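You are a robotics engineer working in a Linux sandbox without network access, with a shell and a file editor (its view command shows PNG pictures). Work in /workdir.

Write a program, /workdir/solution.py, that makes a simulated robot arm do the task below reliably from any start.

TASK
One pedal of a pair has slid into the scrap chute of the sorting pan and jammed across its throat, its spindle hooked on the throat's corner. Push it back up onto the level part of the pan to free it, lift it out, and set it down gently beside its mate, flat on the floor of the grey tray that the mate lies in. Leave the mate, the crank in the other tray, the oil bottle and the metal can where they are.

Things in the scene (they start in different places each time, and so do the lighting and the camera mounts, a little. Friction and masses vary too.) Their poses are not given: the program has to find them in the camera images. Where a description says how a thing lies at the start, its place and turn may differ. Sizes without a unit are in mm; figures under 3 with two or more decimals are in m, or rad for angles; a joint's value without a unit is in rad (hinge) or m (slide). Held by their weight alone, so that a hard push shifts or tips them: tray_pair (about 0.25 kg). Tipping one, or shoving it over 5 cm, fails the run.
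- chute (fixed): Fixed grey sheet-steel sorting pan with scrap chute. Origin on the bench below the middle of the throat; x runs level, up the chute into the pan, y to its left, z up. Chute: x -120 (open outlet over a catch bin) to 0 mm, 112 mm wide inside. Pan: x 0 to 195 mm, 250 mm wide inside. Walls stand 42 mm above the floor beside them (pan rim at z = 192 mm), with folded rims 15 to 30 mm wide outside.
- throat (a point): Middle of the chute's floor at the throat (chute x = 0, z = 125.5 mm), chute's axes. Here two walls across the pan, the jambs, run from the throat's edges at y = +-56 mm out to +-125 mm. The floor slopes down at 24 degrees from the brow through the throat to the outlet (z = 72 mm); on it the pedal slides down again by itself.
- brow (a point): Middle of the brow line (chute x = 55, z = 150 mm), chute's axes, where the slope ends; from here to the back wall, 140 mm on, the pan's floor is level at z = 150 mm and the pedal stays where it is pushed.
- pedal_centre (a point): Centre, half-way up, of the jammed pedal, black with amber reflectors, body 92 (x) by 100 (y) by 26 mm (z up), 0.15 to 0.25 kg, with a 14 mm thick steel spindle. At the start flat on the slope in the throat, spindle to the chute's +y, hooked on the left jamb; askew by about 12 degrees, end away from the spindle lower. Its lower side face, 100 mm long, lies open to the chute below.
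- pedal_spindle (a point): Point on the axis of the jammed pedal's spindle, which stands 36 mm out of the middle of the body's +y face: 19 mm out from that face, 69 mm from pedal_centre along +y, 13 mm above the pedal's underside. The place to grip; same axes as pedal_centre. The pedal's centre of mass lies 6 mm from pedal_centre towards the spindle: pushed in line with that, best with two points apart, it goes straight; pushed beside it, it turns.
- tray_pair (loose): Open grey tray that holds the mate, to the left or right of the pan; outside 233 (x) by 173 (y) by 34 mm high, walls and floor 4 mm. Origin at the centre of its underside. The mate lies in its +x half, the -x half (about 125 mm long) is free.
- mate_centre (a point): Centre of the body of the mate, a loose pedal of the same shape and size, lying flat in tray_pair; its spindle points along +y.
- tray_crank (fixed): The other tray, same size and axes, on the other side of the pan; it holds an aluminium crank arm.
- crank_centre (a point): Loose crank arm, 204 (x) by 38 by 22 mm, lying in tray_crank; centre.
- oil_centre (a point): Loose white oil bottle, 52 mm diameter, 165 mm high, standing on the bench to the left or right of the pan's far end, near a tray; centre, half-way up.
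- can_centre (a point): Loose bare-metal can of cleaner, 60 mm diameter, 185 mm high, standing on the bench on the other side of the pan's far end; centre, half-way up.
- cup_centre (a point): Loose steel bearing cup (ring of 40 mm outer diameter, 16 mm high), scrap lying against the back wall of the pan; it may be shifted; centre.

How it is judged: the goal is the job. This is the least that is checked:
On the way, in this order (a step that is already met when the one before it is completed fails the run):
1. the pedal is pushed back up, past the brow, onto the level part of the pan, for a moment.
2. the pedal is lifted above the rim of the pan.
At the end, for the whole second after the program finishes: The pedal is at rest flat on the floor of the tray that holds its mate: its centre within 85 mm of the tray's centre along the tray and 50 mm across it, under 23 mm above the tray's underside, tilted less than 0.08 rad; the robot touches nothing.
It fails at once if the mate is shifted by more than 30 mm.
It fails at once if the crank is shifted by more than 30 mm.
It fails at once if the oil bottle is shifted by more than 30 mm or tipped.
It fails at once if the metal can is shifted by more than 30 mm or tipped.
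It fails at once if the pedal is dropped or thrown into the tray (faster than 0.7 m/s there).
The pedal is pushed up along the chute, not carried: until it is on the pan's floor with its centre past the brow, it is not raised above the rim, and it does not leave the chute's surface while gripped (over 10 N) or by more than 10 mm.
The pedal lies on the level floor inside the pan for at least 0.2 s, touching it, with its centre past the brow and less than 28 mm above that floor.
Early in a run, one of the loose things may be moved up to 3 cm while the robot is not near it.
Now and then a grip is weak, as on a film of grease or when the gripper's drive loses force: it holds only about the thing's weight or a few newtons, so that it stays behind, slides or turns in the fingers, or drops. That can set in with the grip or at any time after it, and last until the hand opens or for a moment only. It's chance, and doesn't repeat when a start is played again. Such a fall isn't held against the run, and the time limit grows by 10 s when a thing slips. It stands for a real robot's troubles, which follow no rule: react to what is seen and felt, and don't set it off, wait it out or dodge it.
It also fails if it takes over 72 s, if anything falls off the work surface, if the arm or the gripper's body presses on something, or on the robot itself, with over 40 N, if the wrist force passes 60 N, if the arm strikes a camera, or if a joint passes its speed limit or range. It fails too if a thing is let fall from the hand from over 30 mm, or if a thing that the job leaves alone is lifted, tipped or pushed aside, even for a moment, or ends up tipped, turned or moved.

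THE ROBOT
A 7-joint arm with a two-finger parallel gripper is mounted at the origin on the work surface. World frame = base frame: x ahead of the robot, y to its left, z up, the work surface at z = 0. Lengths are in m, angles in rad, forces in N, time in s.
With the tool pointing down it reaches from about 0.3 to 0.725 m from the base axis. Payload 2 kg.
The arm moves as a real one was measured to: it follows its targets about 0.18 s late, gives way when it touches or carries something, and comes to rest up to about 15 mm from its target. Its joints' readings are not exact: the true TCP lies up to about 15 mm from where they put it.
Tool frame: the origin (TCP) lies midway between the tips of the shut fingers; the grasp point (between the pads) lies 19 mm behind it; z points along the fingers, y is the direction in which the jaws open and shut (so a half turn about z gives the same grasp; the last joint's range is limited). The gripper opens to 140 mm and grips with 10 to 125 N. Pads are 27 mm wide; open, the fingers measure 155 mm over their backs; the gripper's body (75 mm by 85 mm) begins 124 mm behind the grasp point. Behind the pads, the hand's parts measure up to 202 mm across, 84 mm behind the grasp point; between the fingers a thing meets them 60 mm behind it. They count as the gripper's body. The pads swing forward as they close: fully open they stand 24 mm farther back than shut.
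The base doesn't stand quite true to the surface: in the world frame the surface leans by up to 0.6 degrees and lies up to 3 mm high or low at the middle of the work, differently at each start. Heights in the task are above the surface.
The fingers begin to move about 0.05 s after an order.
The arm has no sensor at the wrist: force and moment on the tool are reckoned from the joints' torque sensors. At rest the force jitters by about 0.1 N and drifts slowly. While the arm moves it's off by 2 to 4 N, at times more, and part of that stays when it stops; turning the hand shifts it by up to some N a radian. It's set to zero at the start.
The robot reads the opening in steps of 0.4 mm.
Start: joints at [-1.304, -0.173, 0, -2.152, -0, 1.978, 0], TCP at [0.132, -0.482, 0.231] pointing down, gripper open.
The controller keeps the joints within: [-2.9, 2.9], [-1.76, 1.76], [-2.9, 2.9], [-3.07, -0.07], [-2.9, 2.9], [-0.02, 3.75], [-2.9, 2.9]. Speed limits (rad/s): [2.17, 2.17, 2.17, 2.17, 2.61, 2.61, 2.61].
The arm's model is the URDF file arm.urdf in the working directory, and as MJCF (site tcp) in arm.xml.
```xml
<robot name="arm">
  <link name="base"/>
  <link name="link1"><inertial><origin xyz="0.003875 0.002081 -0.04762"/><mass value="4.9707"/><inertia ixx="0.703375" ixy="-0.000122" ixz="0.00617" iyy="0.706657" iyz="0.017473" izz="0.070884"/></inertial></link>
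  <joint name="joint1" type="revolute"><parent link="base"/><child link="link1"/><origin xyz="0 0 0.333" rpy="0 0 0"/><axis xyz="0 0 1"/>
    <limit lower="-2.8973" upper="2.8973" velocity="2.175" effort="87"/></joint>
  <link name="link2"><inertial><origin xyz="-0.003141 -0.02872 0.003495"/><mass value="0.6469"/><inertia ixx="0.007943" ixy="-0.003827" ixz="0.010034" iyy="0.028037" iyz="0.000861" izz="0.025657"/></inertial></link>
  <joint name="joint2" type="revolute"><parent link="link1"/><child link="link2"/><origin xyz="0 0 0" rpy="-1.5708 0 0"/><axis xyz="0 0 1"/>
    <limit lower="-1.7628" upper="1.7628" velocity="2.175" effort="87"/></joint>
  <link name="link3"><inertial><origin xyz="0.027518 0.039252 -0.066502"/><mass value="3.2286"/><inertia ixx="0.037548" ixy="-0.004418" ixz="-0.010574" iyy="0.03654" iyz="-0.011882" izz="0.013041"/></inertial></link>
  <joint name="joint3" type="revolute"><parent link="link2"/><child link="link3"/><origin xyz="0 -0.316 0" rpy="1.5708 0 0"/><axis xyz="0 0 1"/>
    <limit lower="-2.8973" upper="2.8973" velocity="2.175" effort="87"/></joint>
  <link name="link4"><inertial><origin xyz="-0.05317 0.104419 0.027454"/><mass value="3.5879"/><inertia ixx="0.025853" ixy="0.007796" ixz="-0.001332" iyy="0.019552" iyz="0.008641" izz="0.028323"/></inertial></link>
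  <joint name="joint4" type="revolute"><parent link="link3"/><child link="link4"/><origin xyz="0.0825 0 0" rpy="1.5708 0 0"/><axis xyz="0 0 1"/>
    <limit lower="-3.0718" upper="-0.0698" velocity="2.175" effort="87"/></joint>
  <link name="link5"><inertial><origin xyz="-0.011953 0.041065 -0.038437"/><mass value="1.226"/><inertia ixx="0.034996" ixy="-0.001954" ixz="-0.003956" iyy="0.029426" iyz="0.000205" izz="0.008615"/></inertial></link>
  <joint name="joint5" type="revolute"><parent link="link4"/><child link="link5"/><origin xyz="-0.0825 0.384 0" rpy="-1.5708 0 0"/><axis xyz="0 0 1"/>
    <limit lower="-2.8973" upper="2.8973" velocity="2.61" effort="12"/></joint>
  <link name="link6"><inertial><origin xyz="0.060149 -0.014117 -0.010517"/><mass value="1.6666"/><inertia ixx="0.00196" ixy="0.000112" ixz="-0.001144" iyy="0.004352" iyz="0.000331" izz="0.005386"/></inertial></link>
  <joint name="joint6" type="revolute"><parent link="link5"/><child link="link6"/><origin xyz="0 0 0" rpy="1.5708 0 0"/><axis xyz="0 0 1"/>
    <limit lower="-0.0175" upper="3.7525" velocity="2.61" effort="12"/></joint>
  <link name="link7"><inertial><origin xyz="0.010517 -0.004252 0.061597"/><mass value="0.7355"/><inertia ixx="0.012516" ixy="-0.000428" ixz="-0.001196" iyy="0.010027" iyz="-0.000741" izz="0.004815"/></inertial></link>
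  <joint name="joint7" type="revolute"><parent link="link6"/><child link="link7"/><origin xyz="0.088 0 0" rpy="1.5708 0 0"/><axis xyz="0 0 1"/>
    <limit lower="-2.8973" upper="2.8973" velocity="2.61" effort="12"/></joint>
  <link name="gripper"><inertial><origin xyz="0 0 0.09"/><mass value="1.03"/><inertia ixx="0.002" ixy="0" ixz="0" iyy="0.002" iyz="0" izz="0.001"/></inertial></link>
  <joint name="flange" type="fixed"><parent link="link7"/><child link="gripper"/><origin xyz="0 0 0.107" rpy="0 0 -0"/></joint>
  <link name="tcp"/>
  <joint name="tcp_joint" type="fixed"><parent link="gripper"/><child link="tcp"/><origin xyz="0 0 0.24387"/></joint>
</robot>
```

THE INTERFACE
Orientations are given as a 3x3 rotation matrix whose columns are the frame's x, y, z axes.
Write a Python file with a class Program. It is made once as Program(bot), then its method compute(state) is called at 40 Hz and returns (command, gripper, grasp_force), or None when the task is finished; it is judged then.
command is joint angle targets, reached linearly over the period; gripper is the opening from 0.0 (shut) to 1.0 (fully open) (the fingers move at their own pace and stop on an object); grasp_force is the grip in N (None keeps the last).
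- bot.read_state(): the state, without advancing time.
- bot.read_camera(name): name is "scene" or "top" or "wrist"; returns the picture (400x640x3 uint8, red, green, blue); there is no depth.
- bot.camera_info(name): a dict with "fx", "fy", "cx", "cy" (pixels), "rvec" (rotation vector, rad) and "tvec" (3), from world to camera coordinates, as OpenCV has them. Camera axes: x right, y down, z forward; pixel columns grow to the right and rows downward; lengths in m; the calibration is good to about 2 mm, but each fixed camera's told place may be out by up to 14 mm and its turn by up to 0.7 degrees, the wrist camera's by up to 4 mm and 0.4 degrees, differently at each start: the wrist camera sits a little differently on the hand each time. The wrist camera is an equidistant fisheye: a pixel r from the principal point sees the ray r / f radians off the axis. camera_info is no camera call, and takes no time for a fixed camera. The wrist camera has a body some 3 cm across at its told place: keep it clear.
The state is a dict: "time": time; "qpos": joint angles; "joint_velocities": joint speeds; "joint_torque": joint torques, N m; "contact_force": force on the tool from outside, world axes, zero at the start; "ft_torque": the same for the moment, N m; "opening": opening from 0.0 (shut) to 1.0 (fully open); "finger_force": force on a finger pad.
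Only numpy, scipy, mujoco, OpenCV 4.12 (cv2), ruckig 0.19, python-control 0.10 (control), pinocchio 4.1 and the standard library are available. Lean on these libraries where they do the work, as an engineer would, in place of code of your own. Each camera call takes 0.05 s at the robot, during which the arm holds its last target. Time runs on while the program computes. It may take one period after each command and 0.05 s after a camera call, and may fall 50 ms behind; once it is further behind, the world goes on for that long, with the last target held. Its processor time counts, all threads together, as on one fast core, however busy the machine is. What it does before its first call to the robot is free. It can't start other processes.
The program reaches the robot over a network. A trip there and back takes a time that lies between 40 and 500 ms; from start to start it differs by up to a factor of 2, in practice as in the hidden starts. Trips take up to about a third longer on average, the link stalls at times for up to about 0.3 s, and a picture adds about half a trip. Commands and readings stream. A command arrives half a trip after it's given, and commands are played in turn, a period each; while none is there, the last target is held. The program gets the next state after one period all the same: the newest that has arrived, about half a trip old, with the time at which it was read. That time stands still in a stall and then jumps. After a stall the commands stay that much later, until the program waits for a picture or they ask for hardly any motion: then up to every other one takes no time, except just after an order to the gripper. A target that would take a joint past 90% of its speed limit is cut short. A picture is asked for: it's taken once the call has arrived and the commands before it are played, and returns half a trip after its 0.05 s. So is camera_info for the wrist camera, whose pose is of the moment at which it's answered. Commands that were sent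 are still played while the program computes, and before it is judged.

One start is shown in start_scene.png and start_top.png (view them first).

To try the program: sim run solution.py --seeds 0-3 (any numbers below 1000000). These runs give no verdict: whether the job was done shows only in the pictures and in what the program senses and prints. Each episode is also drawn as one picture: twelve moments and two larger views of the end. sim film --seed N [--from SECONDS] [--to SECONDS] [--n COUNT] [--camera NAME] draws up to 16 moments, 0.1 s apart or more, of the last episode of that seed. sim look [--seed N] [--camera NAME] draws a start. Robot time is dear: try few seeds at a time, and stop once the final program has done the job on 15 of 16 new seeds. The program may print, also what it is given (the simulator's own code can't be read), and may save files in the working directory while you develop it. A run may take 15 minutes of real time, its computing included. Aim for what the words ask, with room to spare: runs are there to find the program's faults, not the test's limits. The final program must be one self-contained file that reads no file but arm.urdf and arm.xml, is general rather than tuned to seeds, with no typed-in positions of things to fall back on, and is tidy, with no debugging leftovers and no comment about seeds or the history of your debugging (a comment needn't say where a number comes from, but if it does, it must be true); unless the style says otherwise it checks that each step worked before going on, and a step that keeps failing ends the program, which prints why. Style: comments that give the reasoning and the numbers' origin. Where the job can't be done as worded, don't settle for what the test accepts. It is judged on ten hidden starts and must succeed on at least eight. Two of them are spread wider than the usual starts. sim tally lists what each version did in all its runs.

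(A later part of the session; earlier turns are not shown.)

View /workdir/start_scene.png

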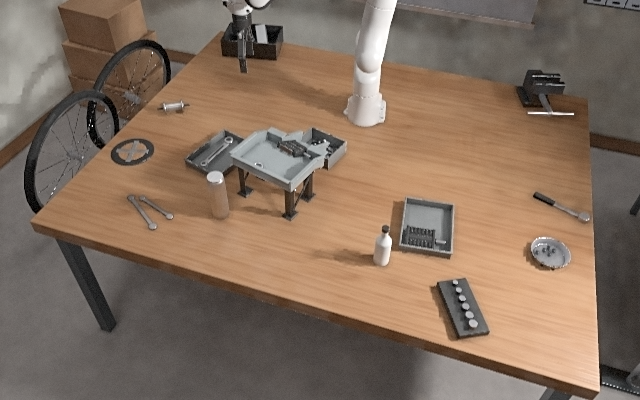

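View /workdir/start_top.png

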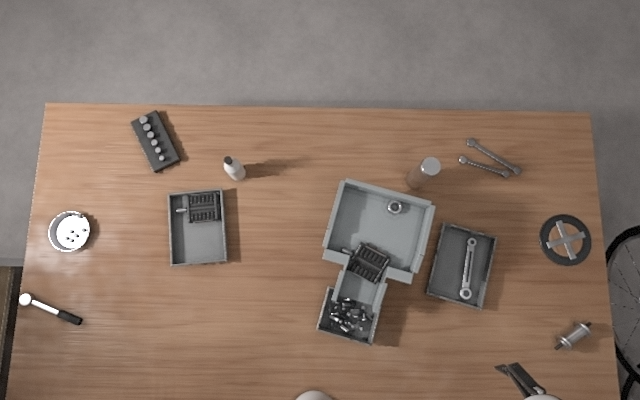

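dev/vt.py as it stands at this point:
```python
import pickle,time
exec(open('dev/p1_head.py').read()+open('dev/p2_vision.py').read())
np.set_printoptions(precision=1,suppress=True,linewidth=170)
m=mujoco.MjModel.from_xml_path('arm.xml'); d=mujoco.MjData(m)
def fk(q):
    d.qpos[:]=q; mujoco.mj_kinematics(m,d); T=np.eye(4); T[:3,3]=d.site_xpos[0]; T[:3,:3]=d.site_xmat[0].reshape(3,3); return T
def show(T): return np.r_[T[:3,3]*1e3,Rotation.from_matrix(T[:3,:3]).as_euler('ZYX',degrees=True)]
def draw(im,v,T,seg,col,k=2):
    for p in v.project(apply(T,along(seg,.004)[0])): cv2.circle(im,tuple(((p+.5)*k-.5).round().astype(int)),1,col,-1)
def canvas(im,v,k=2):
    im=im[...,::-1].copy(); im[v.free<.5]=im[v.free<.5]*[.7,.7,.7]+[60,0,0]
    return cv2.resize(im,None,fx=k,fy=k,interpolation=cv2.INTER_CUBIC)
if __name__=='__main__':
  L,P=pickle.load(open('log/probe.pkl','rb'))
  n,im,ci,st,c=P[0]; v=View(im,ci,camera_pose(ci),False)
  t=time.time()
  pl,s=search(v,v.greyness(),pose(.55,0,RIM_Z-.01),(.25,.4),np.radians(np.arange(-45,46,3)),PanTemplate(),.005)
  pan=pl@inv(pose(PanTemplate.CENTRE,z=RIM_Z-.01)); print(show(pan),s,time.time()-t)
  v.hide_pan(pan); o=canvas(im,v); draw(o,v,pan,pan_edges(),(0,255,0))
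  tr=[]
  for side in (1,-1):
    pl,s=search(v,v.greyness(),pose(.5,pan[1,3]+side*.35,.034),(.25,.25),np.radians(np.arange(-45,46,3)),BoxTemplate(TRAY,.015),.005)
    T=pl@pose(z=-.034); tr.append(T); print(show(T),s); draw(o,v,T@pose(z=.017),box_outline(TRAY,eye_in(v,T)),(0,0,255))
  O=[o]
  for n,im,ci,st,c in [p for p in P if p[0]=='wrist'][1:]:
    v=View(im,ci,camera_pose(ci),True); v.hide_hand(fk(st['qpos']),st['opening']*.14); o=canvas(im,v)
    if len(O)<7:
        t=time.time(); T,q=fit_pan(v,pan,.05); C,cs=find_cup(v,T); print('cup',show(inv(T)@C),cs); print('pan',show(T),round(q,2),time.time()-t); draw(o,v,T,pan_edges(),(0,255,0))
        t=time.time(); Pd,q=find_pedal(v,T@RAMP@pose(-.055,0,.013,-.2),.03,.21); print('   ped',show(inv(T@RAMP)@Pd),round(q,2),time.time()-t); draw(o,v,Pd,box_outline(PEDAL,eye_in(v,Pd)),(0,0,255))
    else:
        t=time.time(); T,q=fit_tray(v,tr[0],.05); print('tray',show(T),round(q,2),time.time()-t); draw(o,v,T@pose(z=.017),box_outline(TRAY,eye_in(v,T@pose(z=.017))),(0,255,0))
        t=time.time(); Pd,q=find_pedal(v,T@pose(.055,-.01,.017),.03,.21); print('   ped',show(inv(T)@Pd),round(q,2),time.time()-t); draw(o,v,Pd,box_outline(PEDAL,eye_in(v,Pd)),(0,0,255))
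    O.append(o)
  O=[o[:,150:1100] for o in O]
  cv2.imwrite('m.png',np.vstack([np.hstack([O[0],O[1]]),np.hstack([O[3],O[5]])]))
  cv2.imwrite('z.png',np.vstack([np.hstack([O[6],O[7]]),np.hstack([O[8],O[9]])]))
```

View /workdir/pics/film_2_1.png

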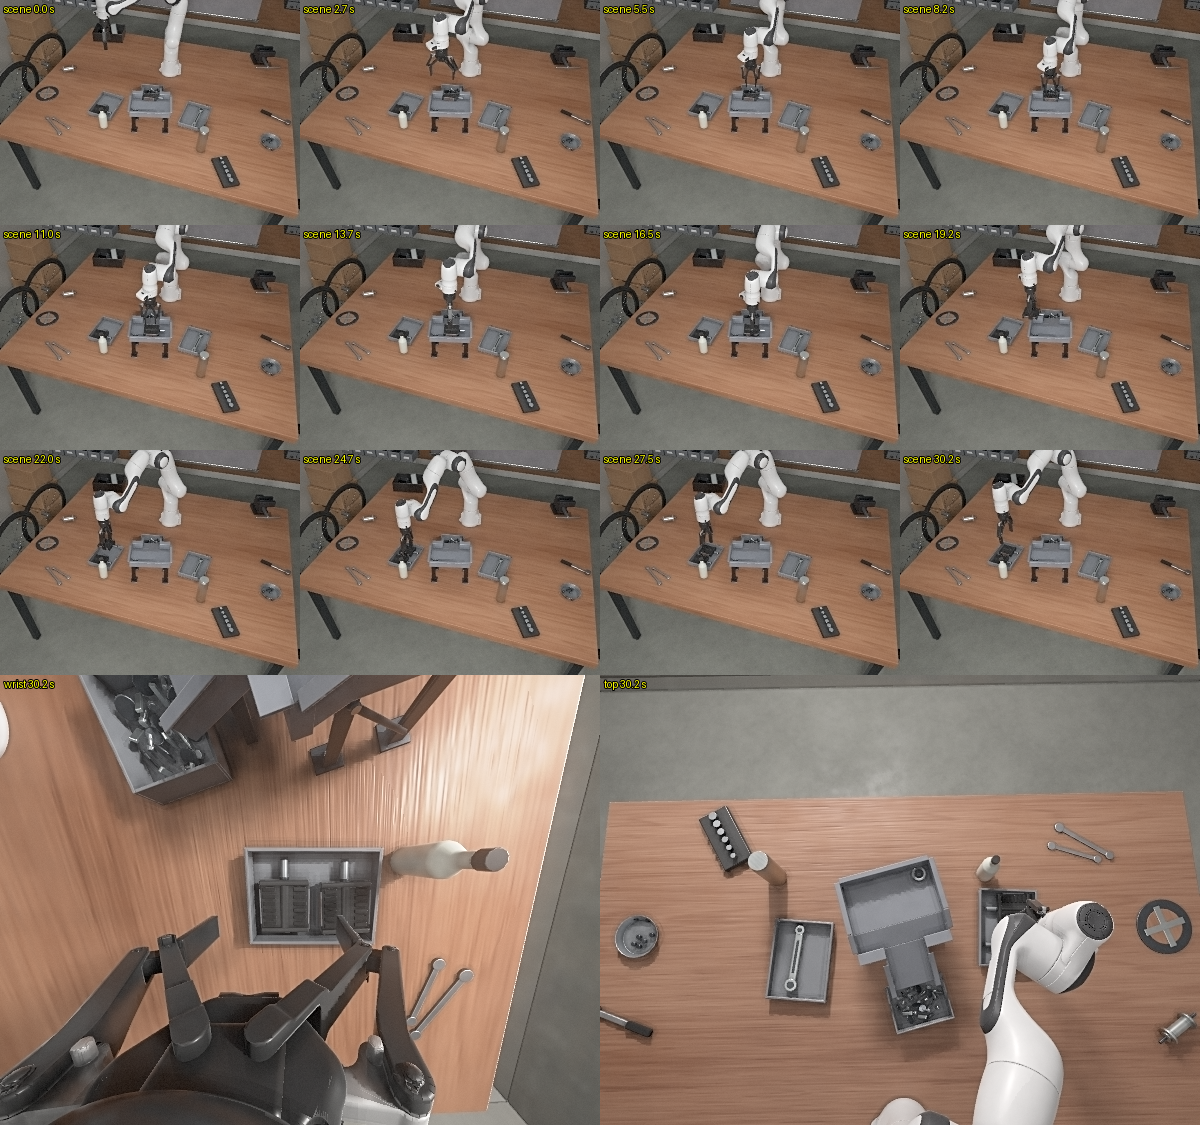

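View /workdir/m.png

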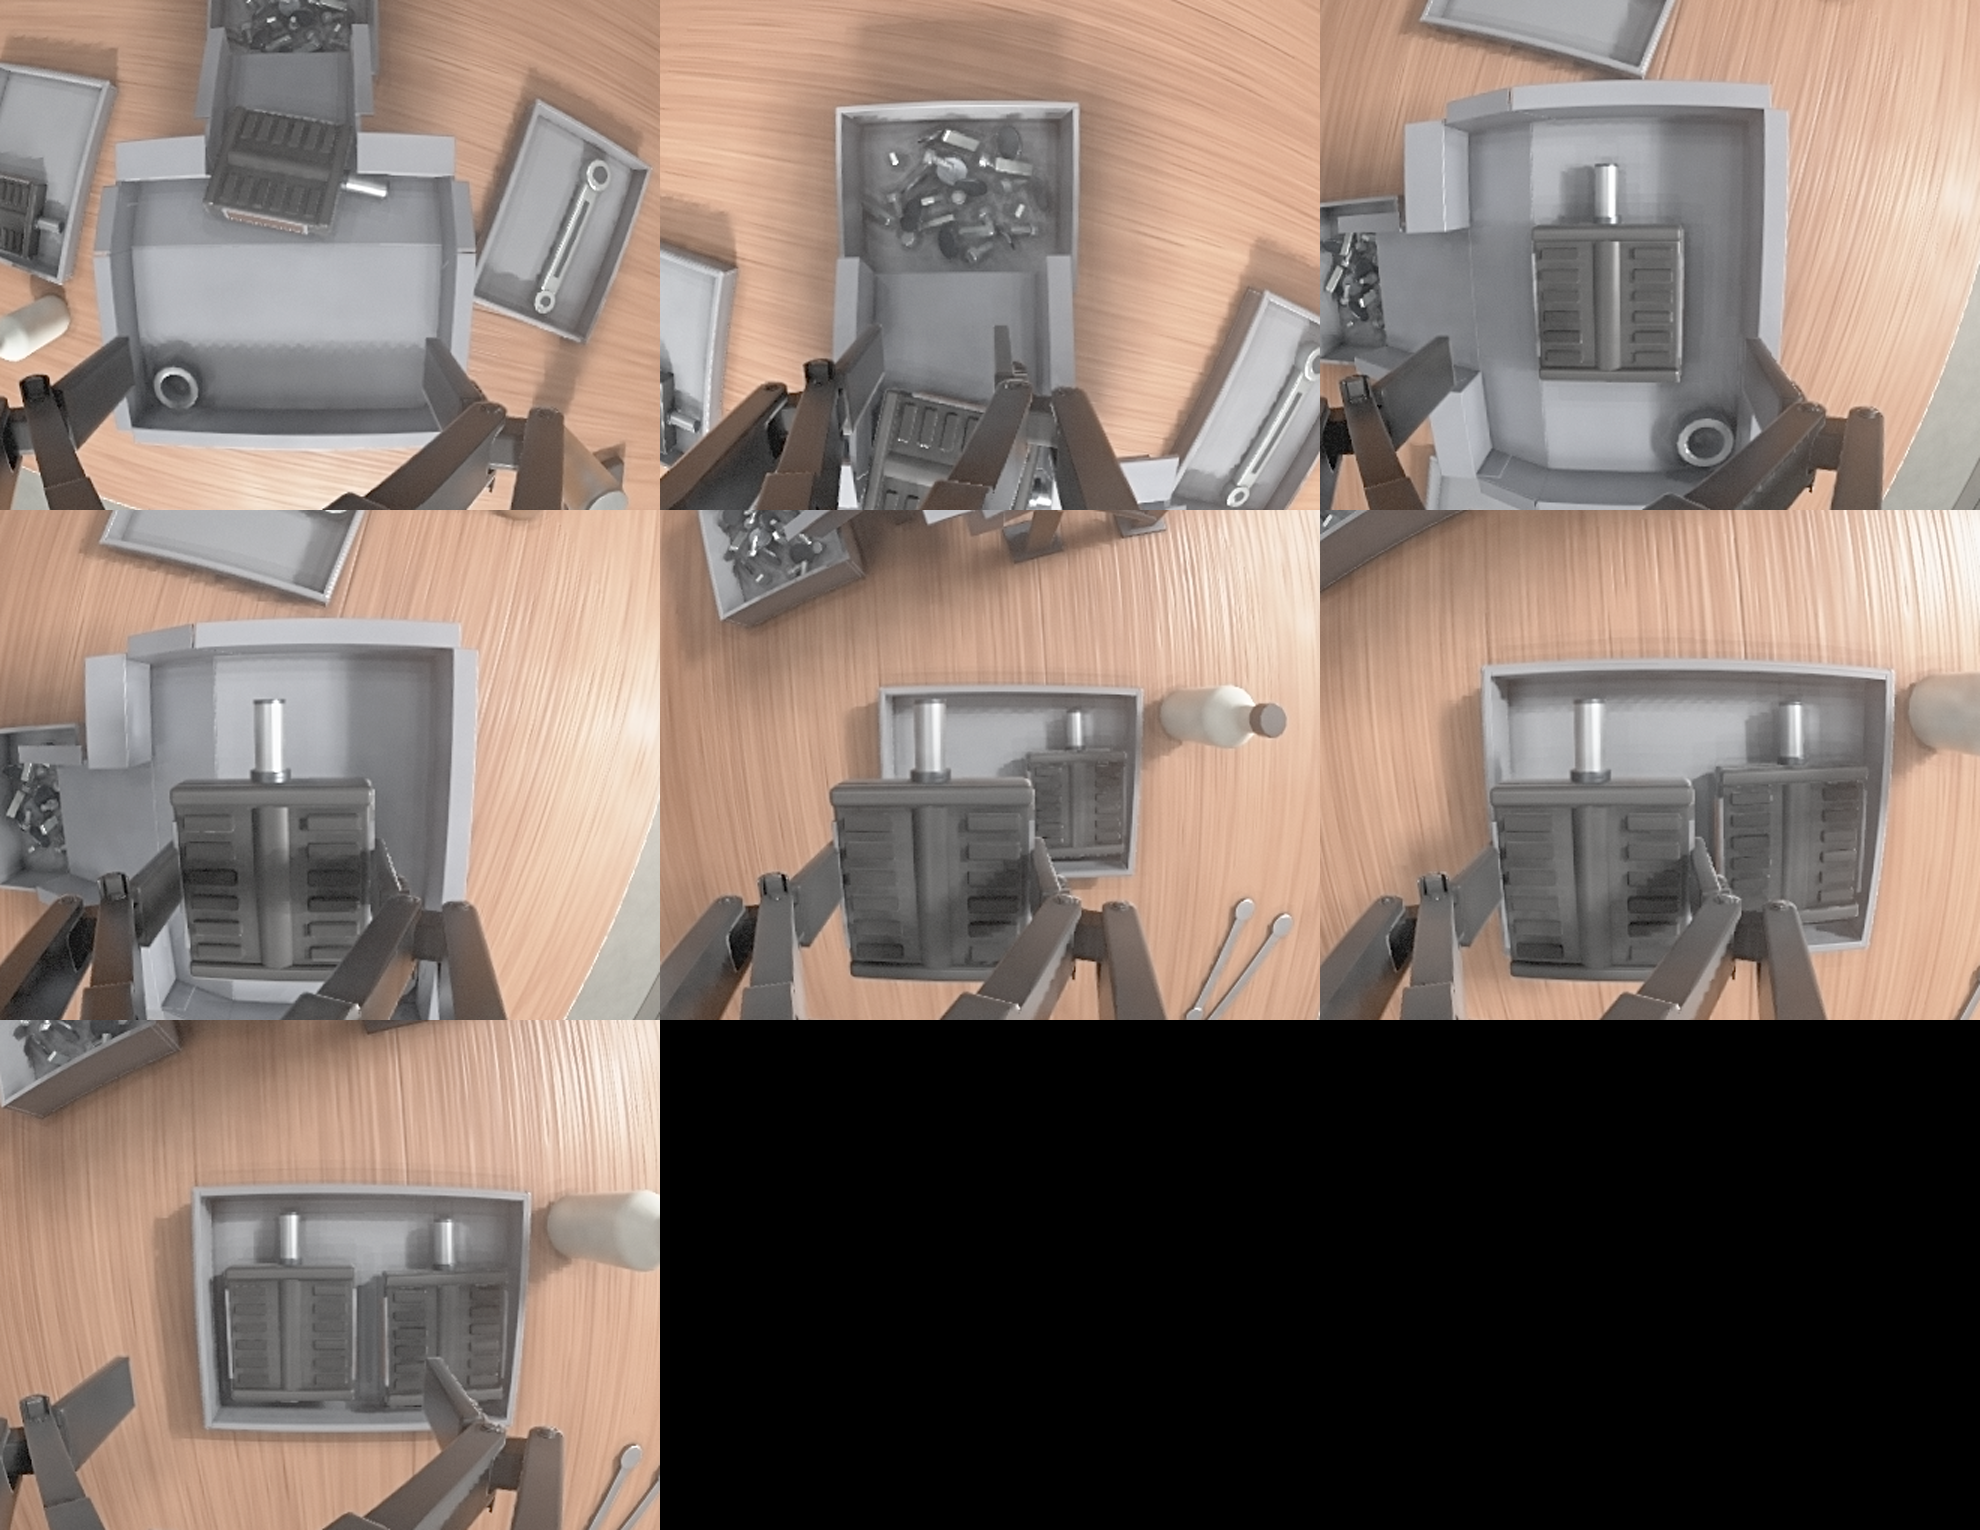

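```bash
cd /workdir; sim run dev/logged.py --seeds 2,4,6 | grep -v "^$"
```

```text
seed 2: ran (31.22 s, 0.45 s of it while the program computed)
  peaks (forces smoothed over 0.04 s; joint_speed as a share of its limit): {'wrist_N': 9.48, 'joint_speed': 0.61}
  printed:
      0.0 s  pan [538.9, 56.3, 0.0, -12.0, 0.0, 0.0] 1.60
      0.0 s  tray [464.0, -455.7, 0.0, -3.0, 0.0, 0.0] 1.38 0.77
      0.0 s  tray [564.0, 336.3, 0.0, -6.0, 0.0, 0.0] 1.30 0.00
      0.0 s  mount [ 3.9 -0.9 -1.5] 0.64
      3.8 s     rest err [0.4 1.2 0.3] [-5. -1.  7. -2.  0.  3.  1.] F [0.5 0.3 0.5] w 140.0 0
      3.8 s  pan [532.7, 47.1, 5.2, -12.9, -0.5, -0.1] 0.94
      3.8 s  pedal [-61.3, -0.5, 13.0, -13.5, -0.0, 0.0] 0.57
      5.8 s     rest err [ 0.4  0.  -0.4] [-6.  3.  7.  3. -0. -1.  0.] F [-1.1  1.8  2. ] w 56.0 0
      7.3 s     rest err [0.1 0.3 0. ] [-5.  1.  7.  1. -0. -1.  1.] F [-0.   1.6  1.3] w 56.0 0
     11.0 s     rest err [-1.4  1.3 -0.4] [-4. -1.  6. -2.  0. -2.  1.] F [-1.3  1.3 -1.6] w 56.0 0
     14.3 s     rest err [-0.7  0.3  0.1] [-3. -1.  3. -1.  0. -1. -0.] F [-0.7 -1.1 -1.3] w 140.0 0
     14.3 s  pan [533.6, 47.6, 3.7, -12.8, -0.7, -0.5] 0.90
     14.3 s  pedal [107.1, 2.1, 163.0, -0.4, 0.0, -0.0] 0.58
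     14.3 s  cup [170.0, -14.0, 166.0, 0.0, 0.0, -0.0] 0.68
     16.3 s     rest err [-1.7  0.5  0.1] [-3. -2.  3. -1.  0. -4.  1.] F [-1.2 -0.3  1.6] w 112.0 0
     17.0 s     rest err [-1.5  0.8  0.8] [-2. -3.  3. -2.  0. -3.  2.] F [-2.  -0.7  1.9] w 89.0 78
     18.4 s     rest err [-1.   0.8  0.4] [-2. -2.  3. -2.  0. -1.  2.] F [-0.1 -1.1 -2.7] w 89.0 76
     18.4 s  held [0.5, -1.9, -1.7, -0.0, -0.0, 0.5] 0.68
     21.6 s     rest err [-0.2  0.9  1. ] [ 5. -4. -4. -4.  0.  1.  1.] F [ 0.4  0.2 -2.7] w 89.0 76
     21.6 s  held [0.4, -1.5, -1.6, -0.0, -0.0, 0.4] 0.49
     21.6 s  tray [455.5, -466.3, 8.4, -0.8, -0.0, -0.0] 0.96
     21.6 s  mate [65.2, -28.8, 17.0, 0.2, 0.0, -0.0] 0.72
     23.4 s     rest err [-0.5  1.6  1. ] [ 6. -5. -4. -4.  0. -2.  1.] F [-0.6 -0.6 -0.1] w 89.0 76
     23.4 s  held [0.5, -7.8, -1.1, -0.0, -0.0, 0.2] 0.59
     23.4 s  tray [457.1, -462.8, 5.2, -0.7, -0.0, -0.0] 0.97
     23.4 s  mate [66.5, -34.7, 17.0, 0.9, 0.0, 0.0] 0.80
     24.4 s     rest err [-0.9  1.6  1.3] [ 5. -6. -4. -5.  0. -2.  1.] F [-0.1 -0.6  0.4] w 89.0 76
     24.4 s  goal z 5.1
     26.1 s     rest err [-0.4  1.2  6.5] [  6. -15.  -4.  -5.   0. -10.   4.] F [-0.8 -0.6  1.9] w 89.0 76
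     27.5 s     rest err [-0.   1.   1.4] [ 6. -5. -4. -4.  0. -0.  4.] F [-0.5 -1.6 -0.5] w 99.1 0
     29.8 s     rest err [0.1 1.2 1.2] [ 6. -5. -4. -4.  0.  0.  4.] F [-1.  -1.6 -0.7] w 140.0 0
     29.8 s  tray [456.1, -464.2, 9.0, -0.6, 0.0, -0.1] 0.98
     29.8 s  pedal [-54.6, -21.7, 17.0, -0.3, -0.0, -0.0] 0.60
     29.8 s  pedal [64.8, -28.2, 17.0, -0.2, -0.0, 0.0] 0.74
    log/r2143739.pkl
seed 4: ran (30.97 s, 0.42 s of it while the program computed)
  peaks (forces smoothed over 0.04 s; joint_speed as a share of its limit): {'wrist_N': 7.69, 'joint_speed': 0.54}
  printed:
      0.0 s  pan [519.4, -21.6, 0.0, -15.0, 0.0, 0.0] 1.64
      0.0 s  tray [476.0, -293.6, 0.0, -12.0, 0.0, 0.0] 1.55 0.15
      0.0 s  tray [452.0, 482.4, 0.0, 6.0, 0.0, 0.0] 1.33 0.48
      0.0 s  mount [ 0.7 -0.2  0.6] 0.66
      3.6 s     rest err [0.6 1.4 0.4] [-5. -1.  7. -1.  0.  3.  1.] F [ 4.6 -1.8  0.4] w 140.0 0
      3.6 s  pan [529.0, -45.3, 9.2, -12.8, -0.4, -0.4] 0.95
      3.6 s  pedal [-54.9, -1.8, 13.0, -14.2, -0.0, 0.0] 0.64
      5.6 s     rest err [ 0.5  0.2 -0.3] [-5.  3.  7.  3.  0. -1.  1.] F [ 5.1 -0.8  1.7] w 56.0 0
      7.1 s     rest err [0.2 0.6 0.2] [-5.  0.  7.  1.  0. -1.  1.] F [ 5.5 -2.   1.9] w 56.0 0
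     10.8 s     rest err [-1.   1.5 -0.2] [-4. -2.  6. -2.  0. -1.  1.] F [ 2.6 -0.8 -0.3] w 56.0 0
     14.1 s     rest err [0.3 1.3 0.6] [-4. -2.  6. -1.  0.  1.  1.] F [ 7.9  4.7 -0. ] w 140.0 0
     14.1 s  pan [529.9, -44.9, 8.1, -12.7, -0.6, -0.5] 0.94
     14.1 s  pedal [106.4, 11.6, 163.0, -0.8, 0.0, 0.0] 0.71
     14.1 s  cup [172.0, -28.0, 166.0, -0.0, 0.0, 0.0] 0.66
     16.1 s     rest err [-0.6  1.4  0.5] [-4. -2.  6. -1.  0. -1.  1.] F [8.3 3.1 1.8] w 112.0 0
     16.8 s     rest err [-0.4  1.5  1.1] [-4. -3.  6. -2.  0. -0.  1.] F [8.4 3.4 4. ] w 89.0 76
     18.2 s     rest err [0.  1.3 0.9] [-4. -3.  6. -2.  0.  1.  1.] F [ 9.4  3.8 -3. ] w 89.0 75
     18.2 s  held [0.4, 0.4, -1.3, 0.0, 0.0, -0.0] 0.49
     21.4 s     rest err [0.8 0.3 0.7] [-6. -1.  6. -0.  0.  2. -1.] F [ 7.   3.9 -1.6] w 89.0 75
     21.4 s  held [0.2, 1.8, -2.5, 0.0, 0.0, -0.1] 0.41
     21.4 s  tray [465.3, 479.3, 15.6, 9.1, -0.0, -0.0] 1.00
     21.4 s  mate [66.7, -28.6, 17.0, -0.1, 0.0, 0.0] 0.97
     23.2 s     rest err [ 0.3 -0.4  0.9] [-7. -2.  6. -1.  0. -1. -1.] F [ 8.2  4.5 -1.2] w 89.0 75
     23.2 s  held [-0.4, 1.6, -1.7, -0.0, 0.0, 0.4] 0.46
     23.2 s  tray [461.8, 480.0, 14.4, 9.4, -0.0, -0.0] 0.92
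     23.2 s  mate [67.5, -28.6, 17.0, -0.4, 0.0, 0.0] 0.95
     24.1 s     rest err [ 0.2 -0.6  1.2] [-7. -3.  6. -2.  0. -1. -1.] F [ 7.5  4.3 -0.9] w 89.0 75
     24.1 s  goal z 14.6
     25.9 s     rest err [ 0.5 -0.1  5.3] [ -7. -10.   6.  -1.   0.  -7.  -2.] F [7.  3.5 1.4] w 89.0 76
     27.2 s     rest err [0.7 0.2 1.2] [-7. -2.  6. -1.  0.  1. -2.] F [ 7.4  4.7 -0.2] w 99.1 0
     29.6 s     rest err [0.9 0.  0.9] [-7. -2.  6. -1.  0.  1. -2.] F [ 8.2  6.4 -1.8] w 140.0 0
     29.6 s  tray [462.9, 479.5, 16.1, 9.2, -0.0, -0.0] 0.99
     29.6 s  pedal [-53.0, -29.5, 17.0, 0.1, -0.0, 0.0] 0.81
     29.6 s  pedal [67.4, -28.8, 16.9, -0.2, 0.0, 0.0] 0.64
    log/r2143738.pkl
seed 6: ran (30.3 s, 0.49 s of it while the program computed)
  peaks (forces smoothed over 0.04 s; joint_speed as a share of its limit): {'wrist_N': 8.2, 'joint_speed': 0.59}
  printed:
      0.0 s  pan [502.1, -33.9, 0.0, -3.0, 0.0, 0.0] 1.38
      0.0 s  tray [648.0, -293.9, 0.0, 6.0, 0.0, 0.0] 1.27 0.64
      0.0 s  tray [552.0, 286.1, 0.0, 0.0, 0.0, 0.0] 1.43 0.01
      0.0 s  mount [ 1.8 -1.3 -4.5] 0.66
      3.6 s     rest err [0.7 1.5 0.3] [-5. -1.  8. -1.  0.  3.  2.] F [-5.7 -3.  -0.7] w 140.0 0
      3.6 s  pan [507.1, -49.2, 9.0, -3.5, -0.3, -0.5] 0.87
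      3.6 s  pedal [-53.8, -2.5, 13.0, -17.0, 0.0, 0.0] 0.57
      5.6 s     rest err [ 0.7  0.2 -0.4] [-5.  4.  7.  3.  0. -0.  1.] F [-7.  -1.6  1.2] w 56.0 0
      7.1 s     rest err [0.3 0.5 0.1] [-5.  0.  7.  1.  0. -0.  1.] F [-6.3 -1.   0.4] w 56.0 0
     10.8 s     rest err [-1.1  1.1 -0.3] [-5. -1.  7. -2.  0. -1.  1.] F [-8.5 -0.9 -0.1] w 56.0 0
     14.1 s     rest err [-0.5  1.1  0.1] [-3. -1.  4. -1.  0. -1. -0.] F [-0.3 -2.2 -0.2] w 140.0 0
     14.1 s  pan [506.8, -48.0, 8.0, -3.5, -0.2, -1.1] 0.87
     14.1 s  pedal [101.8, 7.3, 162.9, 0.5, -0.0, 0.0] 0.42
     14.1 s  cup [172.0, -78.0, 166.0, -0.0, 0.0, 0.0] 0.73
     16.2 s     rest err [-1.3  1.1  0.2] [-3. -1.  4. -1.  0. -4.  1.] F [ 1.4 -0.2  0.6] w 112.0 0
     16.8 s     rest err [-0.5  1.1  0.8] [-3. -2.  4. -1.  0. -1.  1.] F [ 1.6 -0.6  2.8] w 89.0 76
     18.3 s     rest err [-0.8  1.  -0.4] [-3. -1.  4. -2.  0. -1.  1.] F [ 0.7 -0.6 -4.2] w 89.0 76
     18.3 s  held [-0.1, 0.2, -5.1, 0.0, -0.0, 1.9] 0.75
     20.5 s     rest err [-0.6  0.8  0.1] [ 4. -3. -3. -5.  0.  1.  0.] F [-0.1  1.7 -1.7] w 89.0 76
     20.5 s  held [0.4, 0.3, -4.0, -0.0, -0.0, 1.6] 0.53
     20.5 s  tray [648.7, -297.4, 16.4, 6.0, -0.0, -0.0] 1.00
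     20.5 s  mate [65.6, -33.4, 17.0, 0.6, 0.0, -0.0] 0.90
     22.3 s     rest err [-1.3  1.  -0.1] [ 4. -2. -3. -3. -0. -2.  1.] F [-0.3  0.2 -1.4] w 89.0 76
     22.3 s  held [0.2, 1.5, -4.3, -0.0, -0.0, 1.2] 0.51
     22.3 s  tray [649.9, -292.5, 11.9, 6.3, -0.0, -0.1] 1.00
     22.3 s  mate [67.1, -11.1, 17.0, 0.7, 0.0, -0.0] 0.66
     23.3 s     rest err [-1.6  1.2  0.4] [ 4. -4. -3. -5.  0. -2.  1.] F [-0.5 -0.6 -0.9] w 89.0 76
     23.3 s  goal z 11.9
     25.1 s     rest err [-1.2  1.2  6.9] [  4. -14.  -3.  -4.   0. -11.   3.] F [-0.6 -1.2  1.9] w 89.0 76
     26.5 s     rest err [-0.4  0.9  1.5] [ 5. -5. -3. -4.  0. -1.  3.] F [ 0.  -1.2 -0.5] w 99.1 0
     28.9 s     rest err [-0.4  1.   1.1] [ 5. -4. -3. -4.  0. -0.  3.] F [ 0.6 -0.3 -2.1] w 140.0 0
     28.9 s  tray [649.6, -294.1, 14.9, 6.5, 0.0, -0.1] 0.99
     28.9 s  pedal [-64.6, -1.9, 17.0, -0.5, -0.0, 0.0] 0.47
     28.9 s  pedal [66.1, -20.0, 17.0, 0.5, 0.0, -0.0] 0.81
    log/r2143719.pkl
seed 2 drawn, picture: /workdir/pics/film_5_2.png
seed 4 drawn, picture: /workdir/pics/film_5_4.png
seed 6 drawn, picture: /workdir/pics/film_5_6.png
3 run
```

```bash
cd /workdir; cat > dev/rect.py <<'E'
exec(open('dev/vt.py').read().split("if __name__")[0])
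import glob
rows=[]
def rect(v,T,ch,h=.075,st=.0005):
    x,y=np.meshgrid(np.arange(-h,h,st),np.arange(.1,-.07,-st))
    return v.sample(ch,v.project(apply(T,np.dstack([x,y,0*x+.011]))))
for f in sorted(glob.glob('log/r*.pkl')):
    L,P=pickle.load(open(f,'rb')); W=[p for p in P if p['name']=='wrist'][1:]
    row=[]
    for k,g in [(0,'r'),(2,'p'),(3,'h'),(4,'m'),(5,'m'),(6,'t')]:
        p=W[k]; tool=fk(p['st']['qpos']); v=View(p['im'],p['lens'],tool@p['mount'],True); nx=W[min(k+1,6)]
        if g=='r': T=nx['pan']@RAMP@pose(-.055,-.002,.013,-.22)
        if g=='p': T=nx['pan']@pose(.105,.005,.163)
        if g=='h':
            s=np.sign(p['tray'][1,3]-p['pan'][1,3]); T=tool@DOWN@inv(pose(0,.006,-.009-setback(.092),s*np.pi/2))
        if g=='m': T=nx['tray']@pose(.064,-.02,.017)
        if g=='t': T=nx['tray']@pose(-.05,-.018,.017)
        r=rect(v,T,v.light); row.append(np.clip((r-4.2)/2.2*255,0,255).astype('u1'))
    rows.append(np.hstack(row))
cv2.imwrite('m.png',np.vstack(rows))
E
python dev/rect.py
```

View /workdir/m.png

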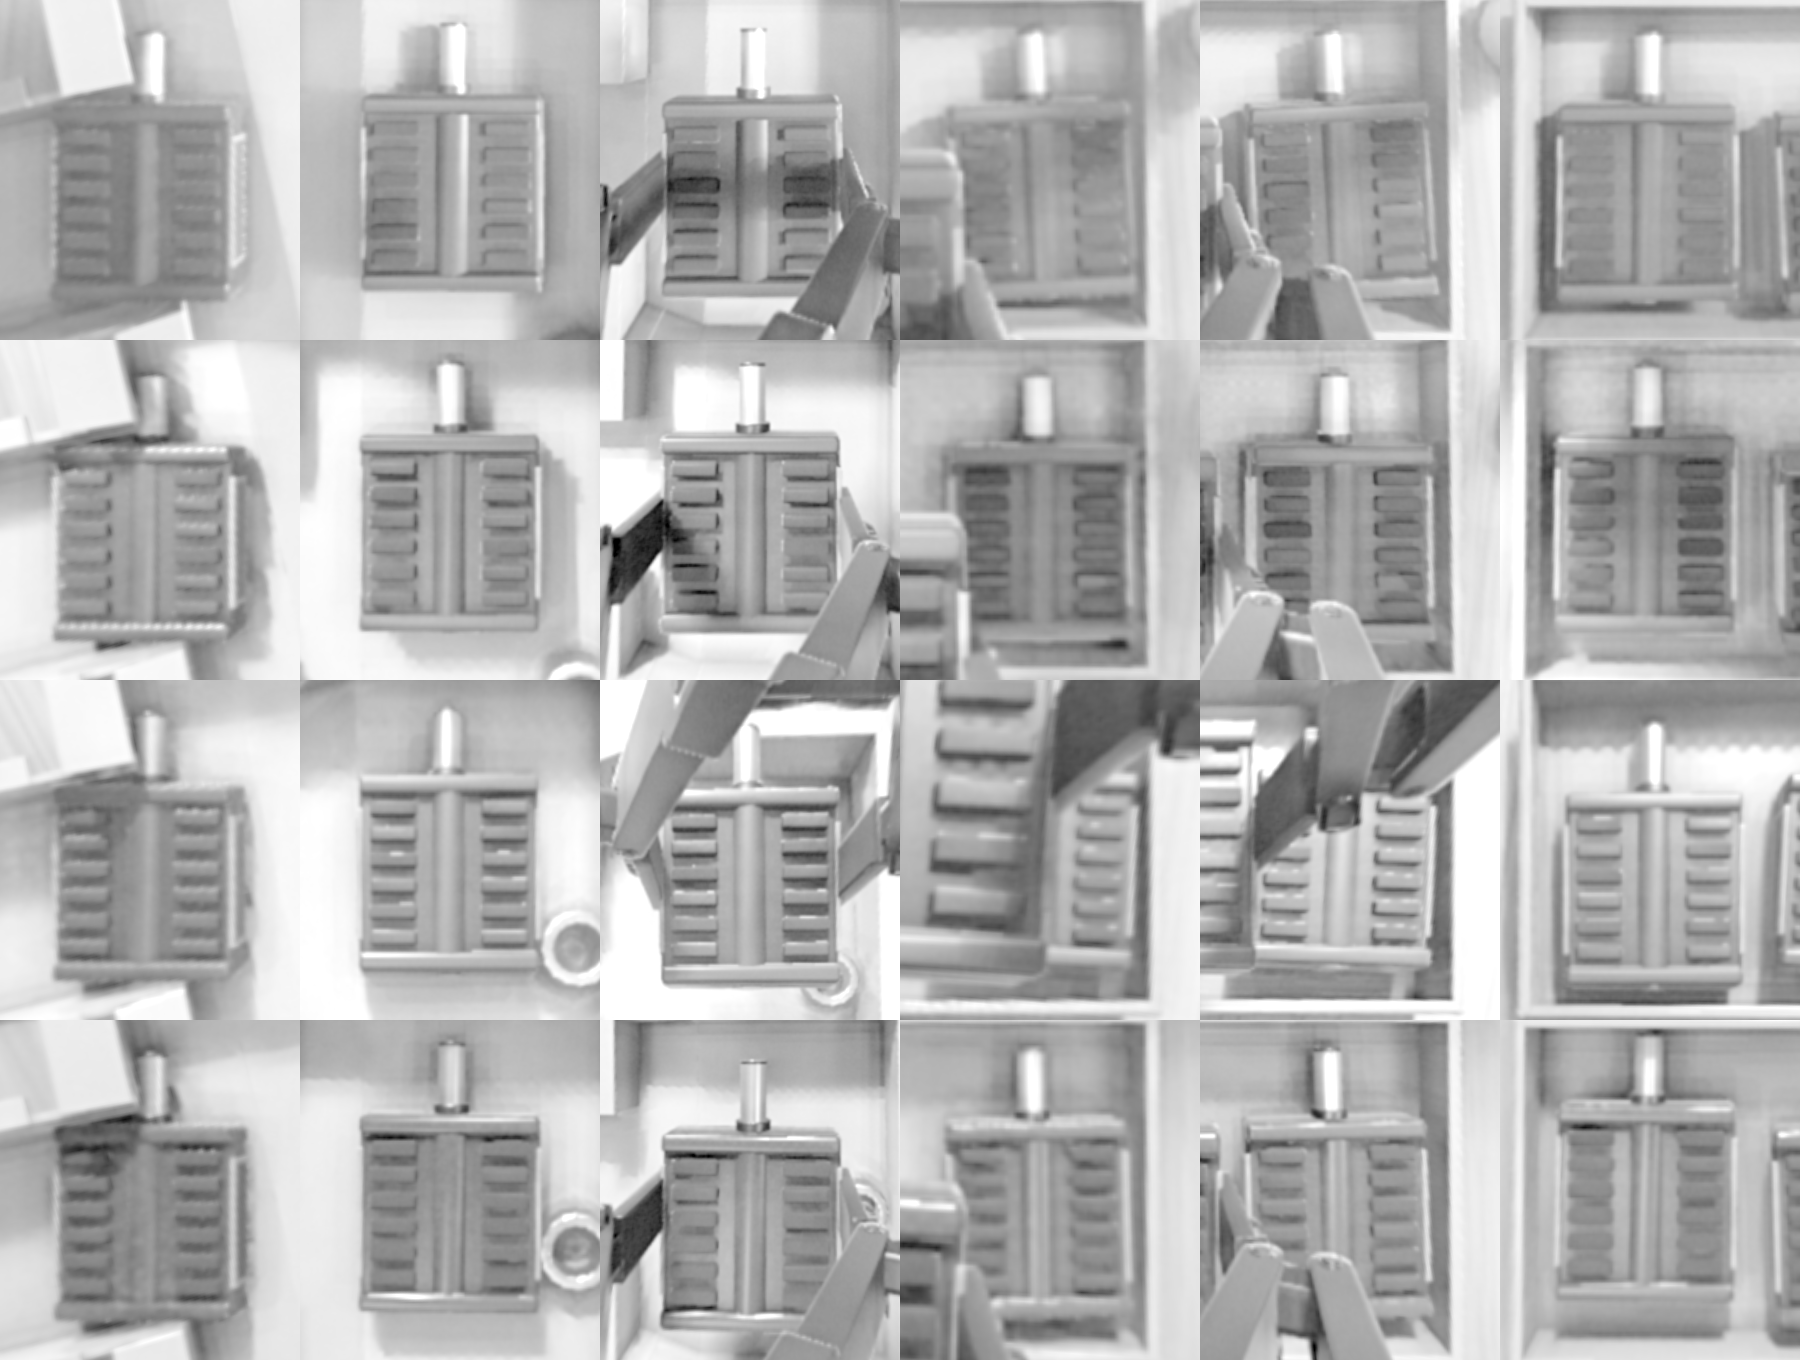

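```bash
cd /workdir; cat > dev/pm.py <<'E'
DECK = 0.011  # the pattern on a pedal lies about this far above its centre
# A pedal from above, as patches (|x| from, to, y from, to in mm; log brightness), later ones on top.
PEDAL_PATCHES = [(0, 44.5, -49, 49, -0.35), (0, 44.5, -41, 41, -0.55), (0, 8.5, -41, 41, -0.65),
                 (0, 5.5, -41, 41, -0.35), (0, 8.5, 49, 54, -0.4), (0, 6.5, 54, 85, 0.55)]
PEDAL_PATCHES += [(16, 41, y - 4, y + 4, -0.7) for y in (-32.5, -19.5, -6.5, 6.5, 19.5, 32.5)]


def pattern(light, step):
    """What stays the same under any lamp: local contrast and the direction of edges."""
    light = cv2.GaussianBlur(light, (0, 0), 0.6)
    contrast = np.tanh((light - cv2.GaussianBlur(light, (0, 0), 0.007 / step)) / 0.2)
    gx, gy = (cv2.Sobel(light, cv2.CV_32F, i, 1 - i, scale=0.125) for i in (1, 0))
    energy = gx * gx + gy * gy + 0.025 ** 2
    return cv2.GaussianBlur(np.dstack([contrast, (gx * gx - gy * gy) / energy, 2 * gx * gy / energy]), (0, 0), 0.8)


@functools.cache
def pedal_pattern(step):
    """The pattern of a pedal, scaled so that it scores 1 on itself, and its centre's pixel."""
    xs, ys = span(0.052, step), np.arange(-round(0.056 / step), round(0.09 / step)) * step
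    x, y = np.meshgrid(abs(xs) * 1000, ys * 1000)
    light = np.zeros(x.shape, np.float32)
    for x0, x1, y0, y1, value in PEDAL_PATCHES:
        inside = np.minimum(np.minimum(x1 - x, x - x0 if x0 else 99), np.minimum(y1 - y, y - y0))
        light += (value - light) * np.clip(inside / (1000 * step) + 0.5, 0, 1)
    support = ((y < 54) | (x < 13))[..., None]
    template = pattern(light, step)
    template = (template - (template * support).sum((0, 1)) / support.sum()) * support
    return (template / (template ** 2).sum()).astype(np.float32), xs, ys


def match_pedal(view, guess, reach, step):
    """Slides the pattern in the guess's own plane; gives the best score and pose."""
    template, xs, ys = pedal_pattern(step)
    n = round(reach / step)
    x, y = np.meshgrid(*(a[0] + np.arange(-n, len(a) + n) * step for a in (xs, ys)))
    pixels = view.project(apply(guess, np.dstack([x, y, np.full(x.shape, DECK)])))
    seen = pattern(view.sample(view.light, pixels), step) * view.sample(view.free, pixels)[..., None]
    _, score, _, (i, j) = cv2.minMaxLoc(cv2.matchTemplate(seen, template, cv2.TM_CCORR))
    return score, guess @ pose((i - n) * step, (j - n) * step)


def best_match(view, guesses, reach, step):
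    return max((match_pedal(view, guess, reach, step) for guess in guesses), key=lambda m: m[0])


def find_pedal(view, guess, reach, turn):
    _, T = best_match(view, [guess @ pose(yaw=a) for a in span(turn, 0.08)], reach, 0.002)
    score, T = best_match(view, [T @ pose(yaw=a) for a in span(0.06, 0.02)], 0.004, 0.001)
    return T, score
E
cat > dev/rect.py <<'E'
exec(open('dev/vt.py').read().split("if __name__")[0])
import glob,functools
exec(open('dev/pm.py').read())
rows=[];A=[]
def rect(v,T,ch,h=.075,st=.0005):
    x,y=np.meshgrid(np.arange(-h,h,st),np.arange(.1,-.07,-st))
    return v.sample(ch,v.project(apply(T,np.dstack([x,y,0*x+.011]))))
for f in sorted(glob.glob('log/r*.pkl'))[:4]:
    L,P=pickle.load(open(f,'rb')); W=[p for p in P if p['name']=='wrist'][1:]
    row=[]
    for k,g in [(0,'r'),(2,'p'),(3,'h'),(4,'m'),(5,'m'),(6,'t')]:
        p=W[k]; tool=fk(p['st']['qpos']); v=View(p['im'],p['lens'],tool@p['mount'],True); nx=W[min(k+1,6)]; v.hide_hand(tool,p['st']['opening']*.14)
        s=np.sign(p['tray'][1,3]-p['pan'][1,3]); H=tool@DOWN@inv(pose(0,.006,-.009-setback(.092),s*np.pi/2))
        if g=='r': T=nx['pan']@RAMP@pose(-.055,-.002,.013,-.22)
        if g=='p': T=nx['pan']@pose(.105,.005,.163)
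        if g=='h': T=H
        if g=='m': T=nx['tray']@pose(.064,-.02,.017); v.hide_pedal(H)
        if g=='t': T=nx['tray']@pose(-.05,-.018,.017)
        t=time.time(); T2,sc=find_pedal(v,T,.04,.4); t=time.time()-t
        zs=[match_pedal(v,T2@pose(z=z),.006,.001)[0] for z in span(.012,.003)]
        print(g,show(inv(T)@T2),round(sc,2),round(t,2),(np.argmax(zs)-4)*3, round(find_pedal(v,T@pose(yaw=np.pi),.04,.4)[1],2), round(find_pedal(v,T@pose(yaw=np.pi/2),.04,.4)[1],2)); T=T2
        r=rect(v,T,v.light); row.append(np.clip((r-4.2)/2.2*255,0,255).astype('u1'))
        if g in 'pt': A.append(r)
    rows.append(np.hstack(row))
cv2.imwrite('m.png',np.vstack(rows))
a=np.mean(A,0); e=np.mean([np.abs(pattern(x,.0005)[...,1:]).sum(2) for x in A],0)
o=np.hstack([np.clip((a-4.5)/1.7*255,0,255),np.clip(e*300,0,255)]).astype('u1')
cv2.imwrite('z.png',cv2.resize(o,None,fx=2.5,fy=2.5))
E
python dev/rect.py
```

View /workdir/z.png

```text
r [-3.1 -1.7  0.  -2.3  0.  -0. ] 0.48 0.07 -9 0.44 0.15
p [ 1.   3.   0.  -1.1  0.   0. ] 0.57 0.06 -6 0.47 0.22
h [2.  2.  0.  1.1 0.  0. ] 0.47 0.06 0 0.44 0.16
m [ 3.3 -5.9  0.   2.3  0.   0. ] 0.3 0.09 12 0.28 0.19
m [-0.3  2.   0.   8.   0.   0. ] 0.28 0.06 -12 0.25 0.21
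t [-1. -1. -0.  0.  0.  0.] 0.37 0.07 -12 0.35 0.26
r [-2.4 -4.8  0.  -2.3  0.   0. ] 0.49 0.06 -9 0.45 0.21
p [-1.  3. -0. -0.  0.  0.] 0.73 0.06 -3 0.62 0.28
h [1.  4.  0.  1.1 0.  0. ] 0.5 0.06 0 0.43 0.2
m [-6. -2.  0.  0.  0.  0.] 0.44 0.06 -12 0.33 0.25
m [-5.  -1.   0.   1.1  0.   0. ] 0.39 0.08 -12 0.29 0.27
t [-2.  3.  0. -0.  0. -0.] 0.54 0.06 -12 0.39 0.21
r [-3.  -5.  -0.  -1.1  0.   0. ] 0.53 0.07 -12 0.51 0.28
p [-1. -1.  0. -0.  0.  0.] 0.83 0.06 -6 0.76 0.27
h [-1.  -7.   0.   1.1  0.   0. ] 0.63 0.06 -9 0.58 0.25
m [  5. -11.   0.  -0.   0.   0.] 0.32 0.06 -12 0.27 0.29
m [ -6.  -10.    0.   -1.1   0.    0. ] 0.33 0.06 9 0.33 0.23
t [ 1.  -8.   0.  -1.1  0.   0. ] 0.56 0.06 12 0.53 0.24
r [-2.  -6.  -0.  -1.1  0.  -0. ] 0.46 0.06 -9 0.43 0.25
p [-1.   3.   0.  -1.1  0.   0. ] 0.68 0.07 -3 0.59 0.28
h [-0. -5.  0.  0.  0.  0.] 0.46 0.07 0 0.42 0.19
m [-7.  -4.   0.   1.1  0.   0. ] 0.4 0.07 -12 0.36 0.24
m [ 1.8  1.3  0.  10.3  0.   0. ] 0.3 0.06 -6 0.29 0.23
t [-2.   8.   0.  -1.1  0.   0. ] 0.58 0.06 -12 0.46 0.23
```

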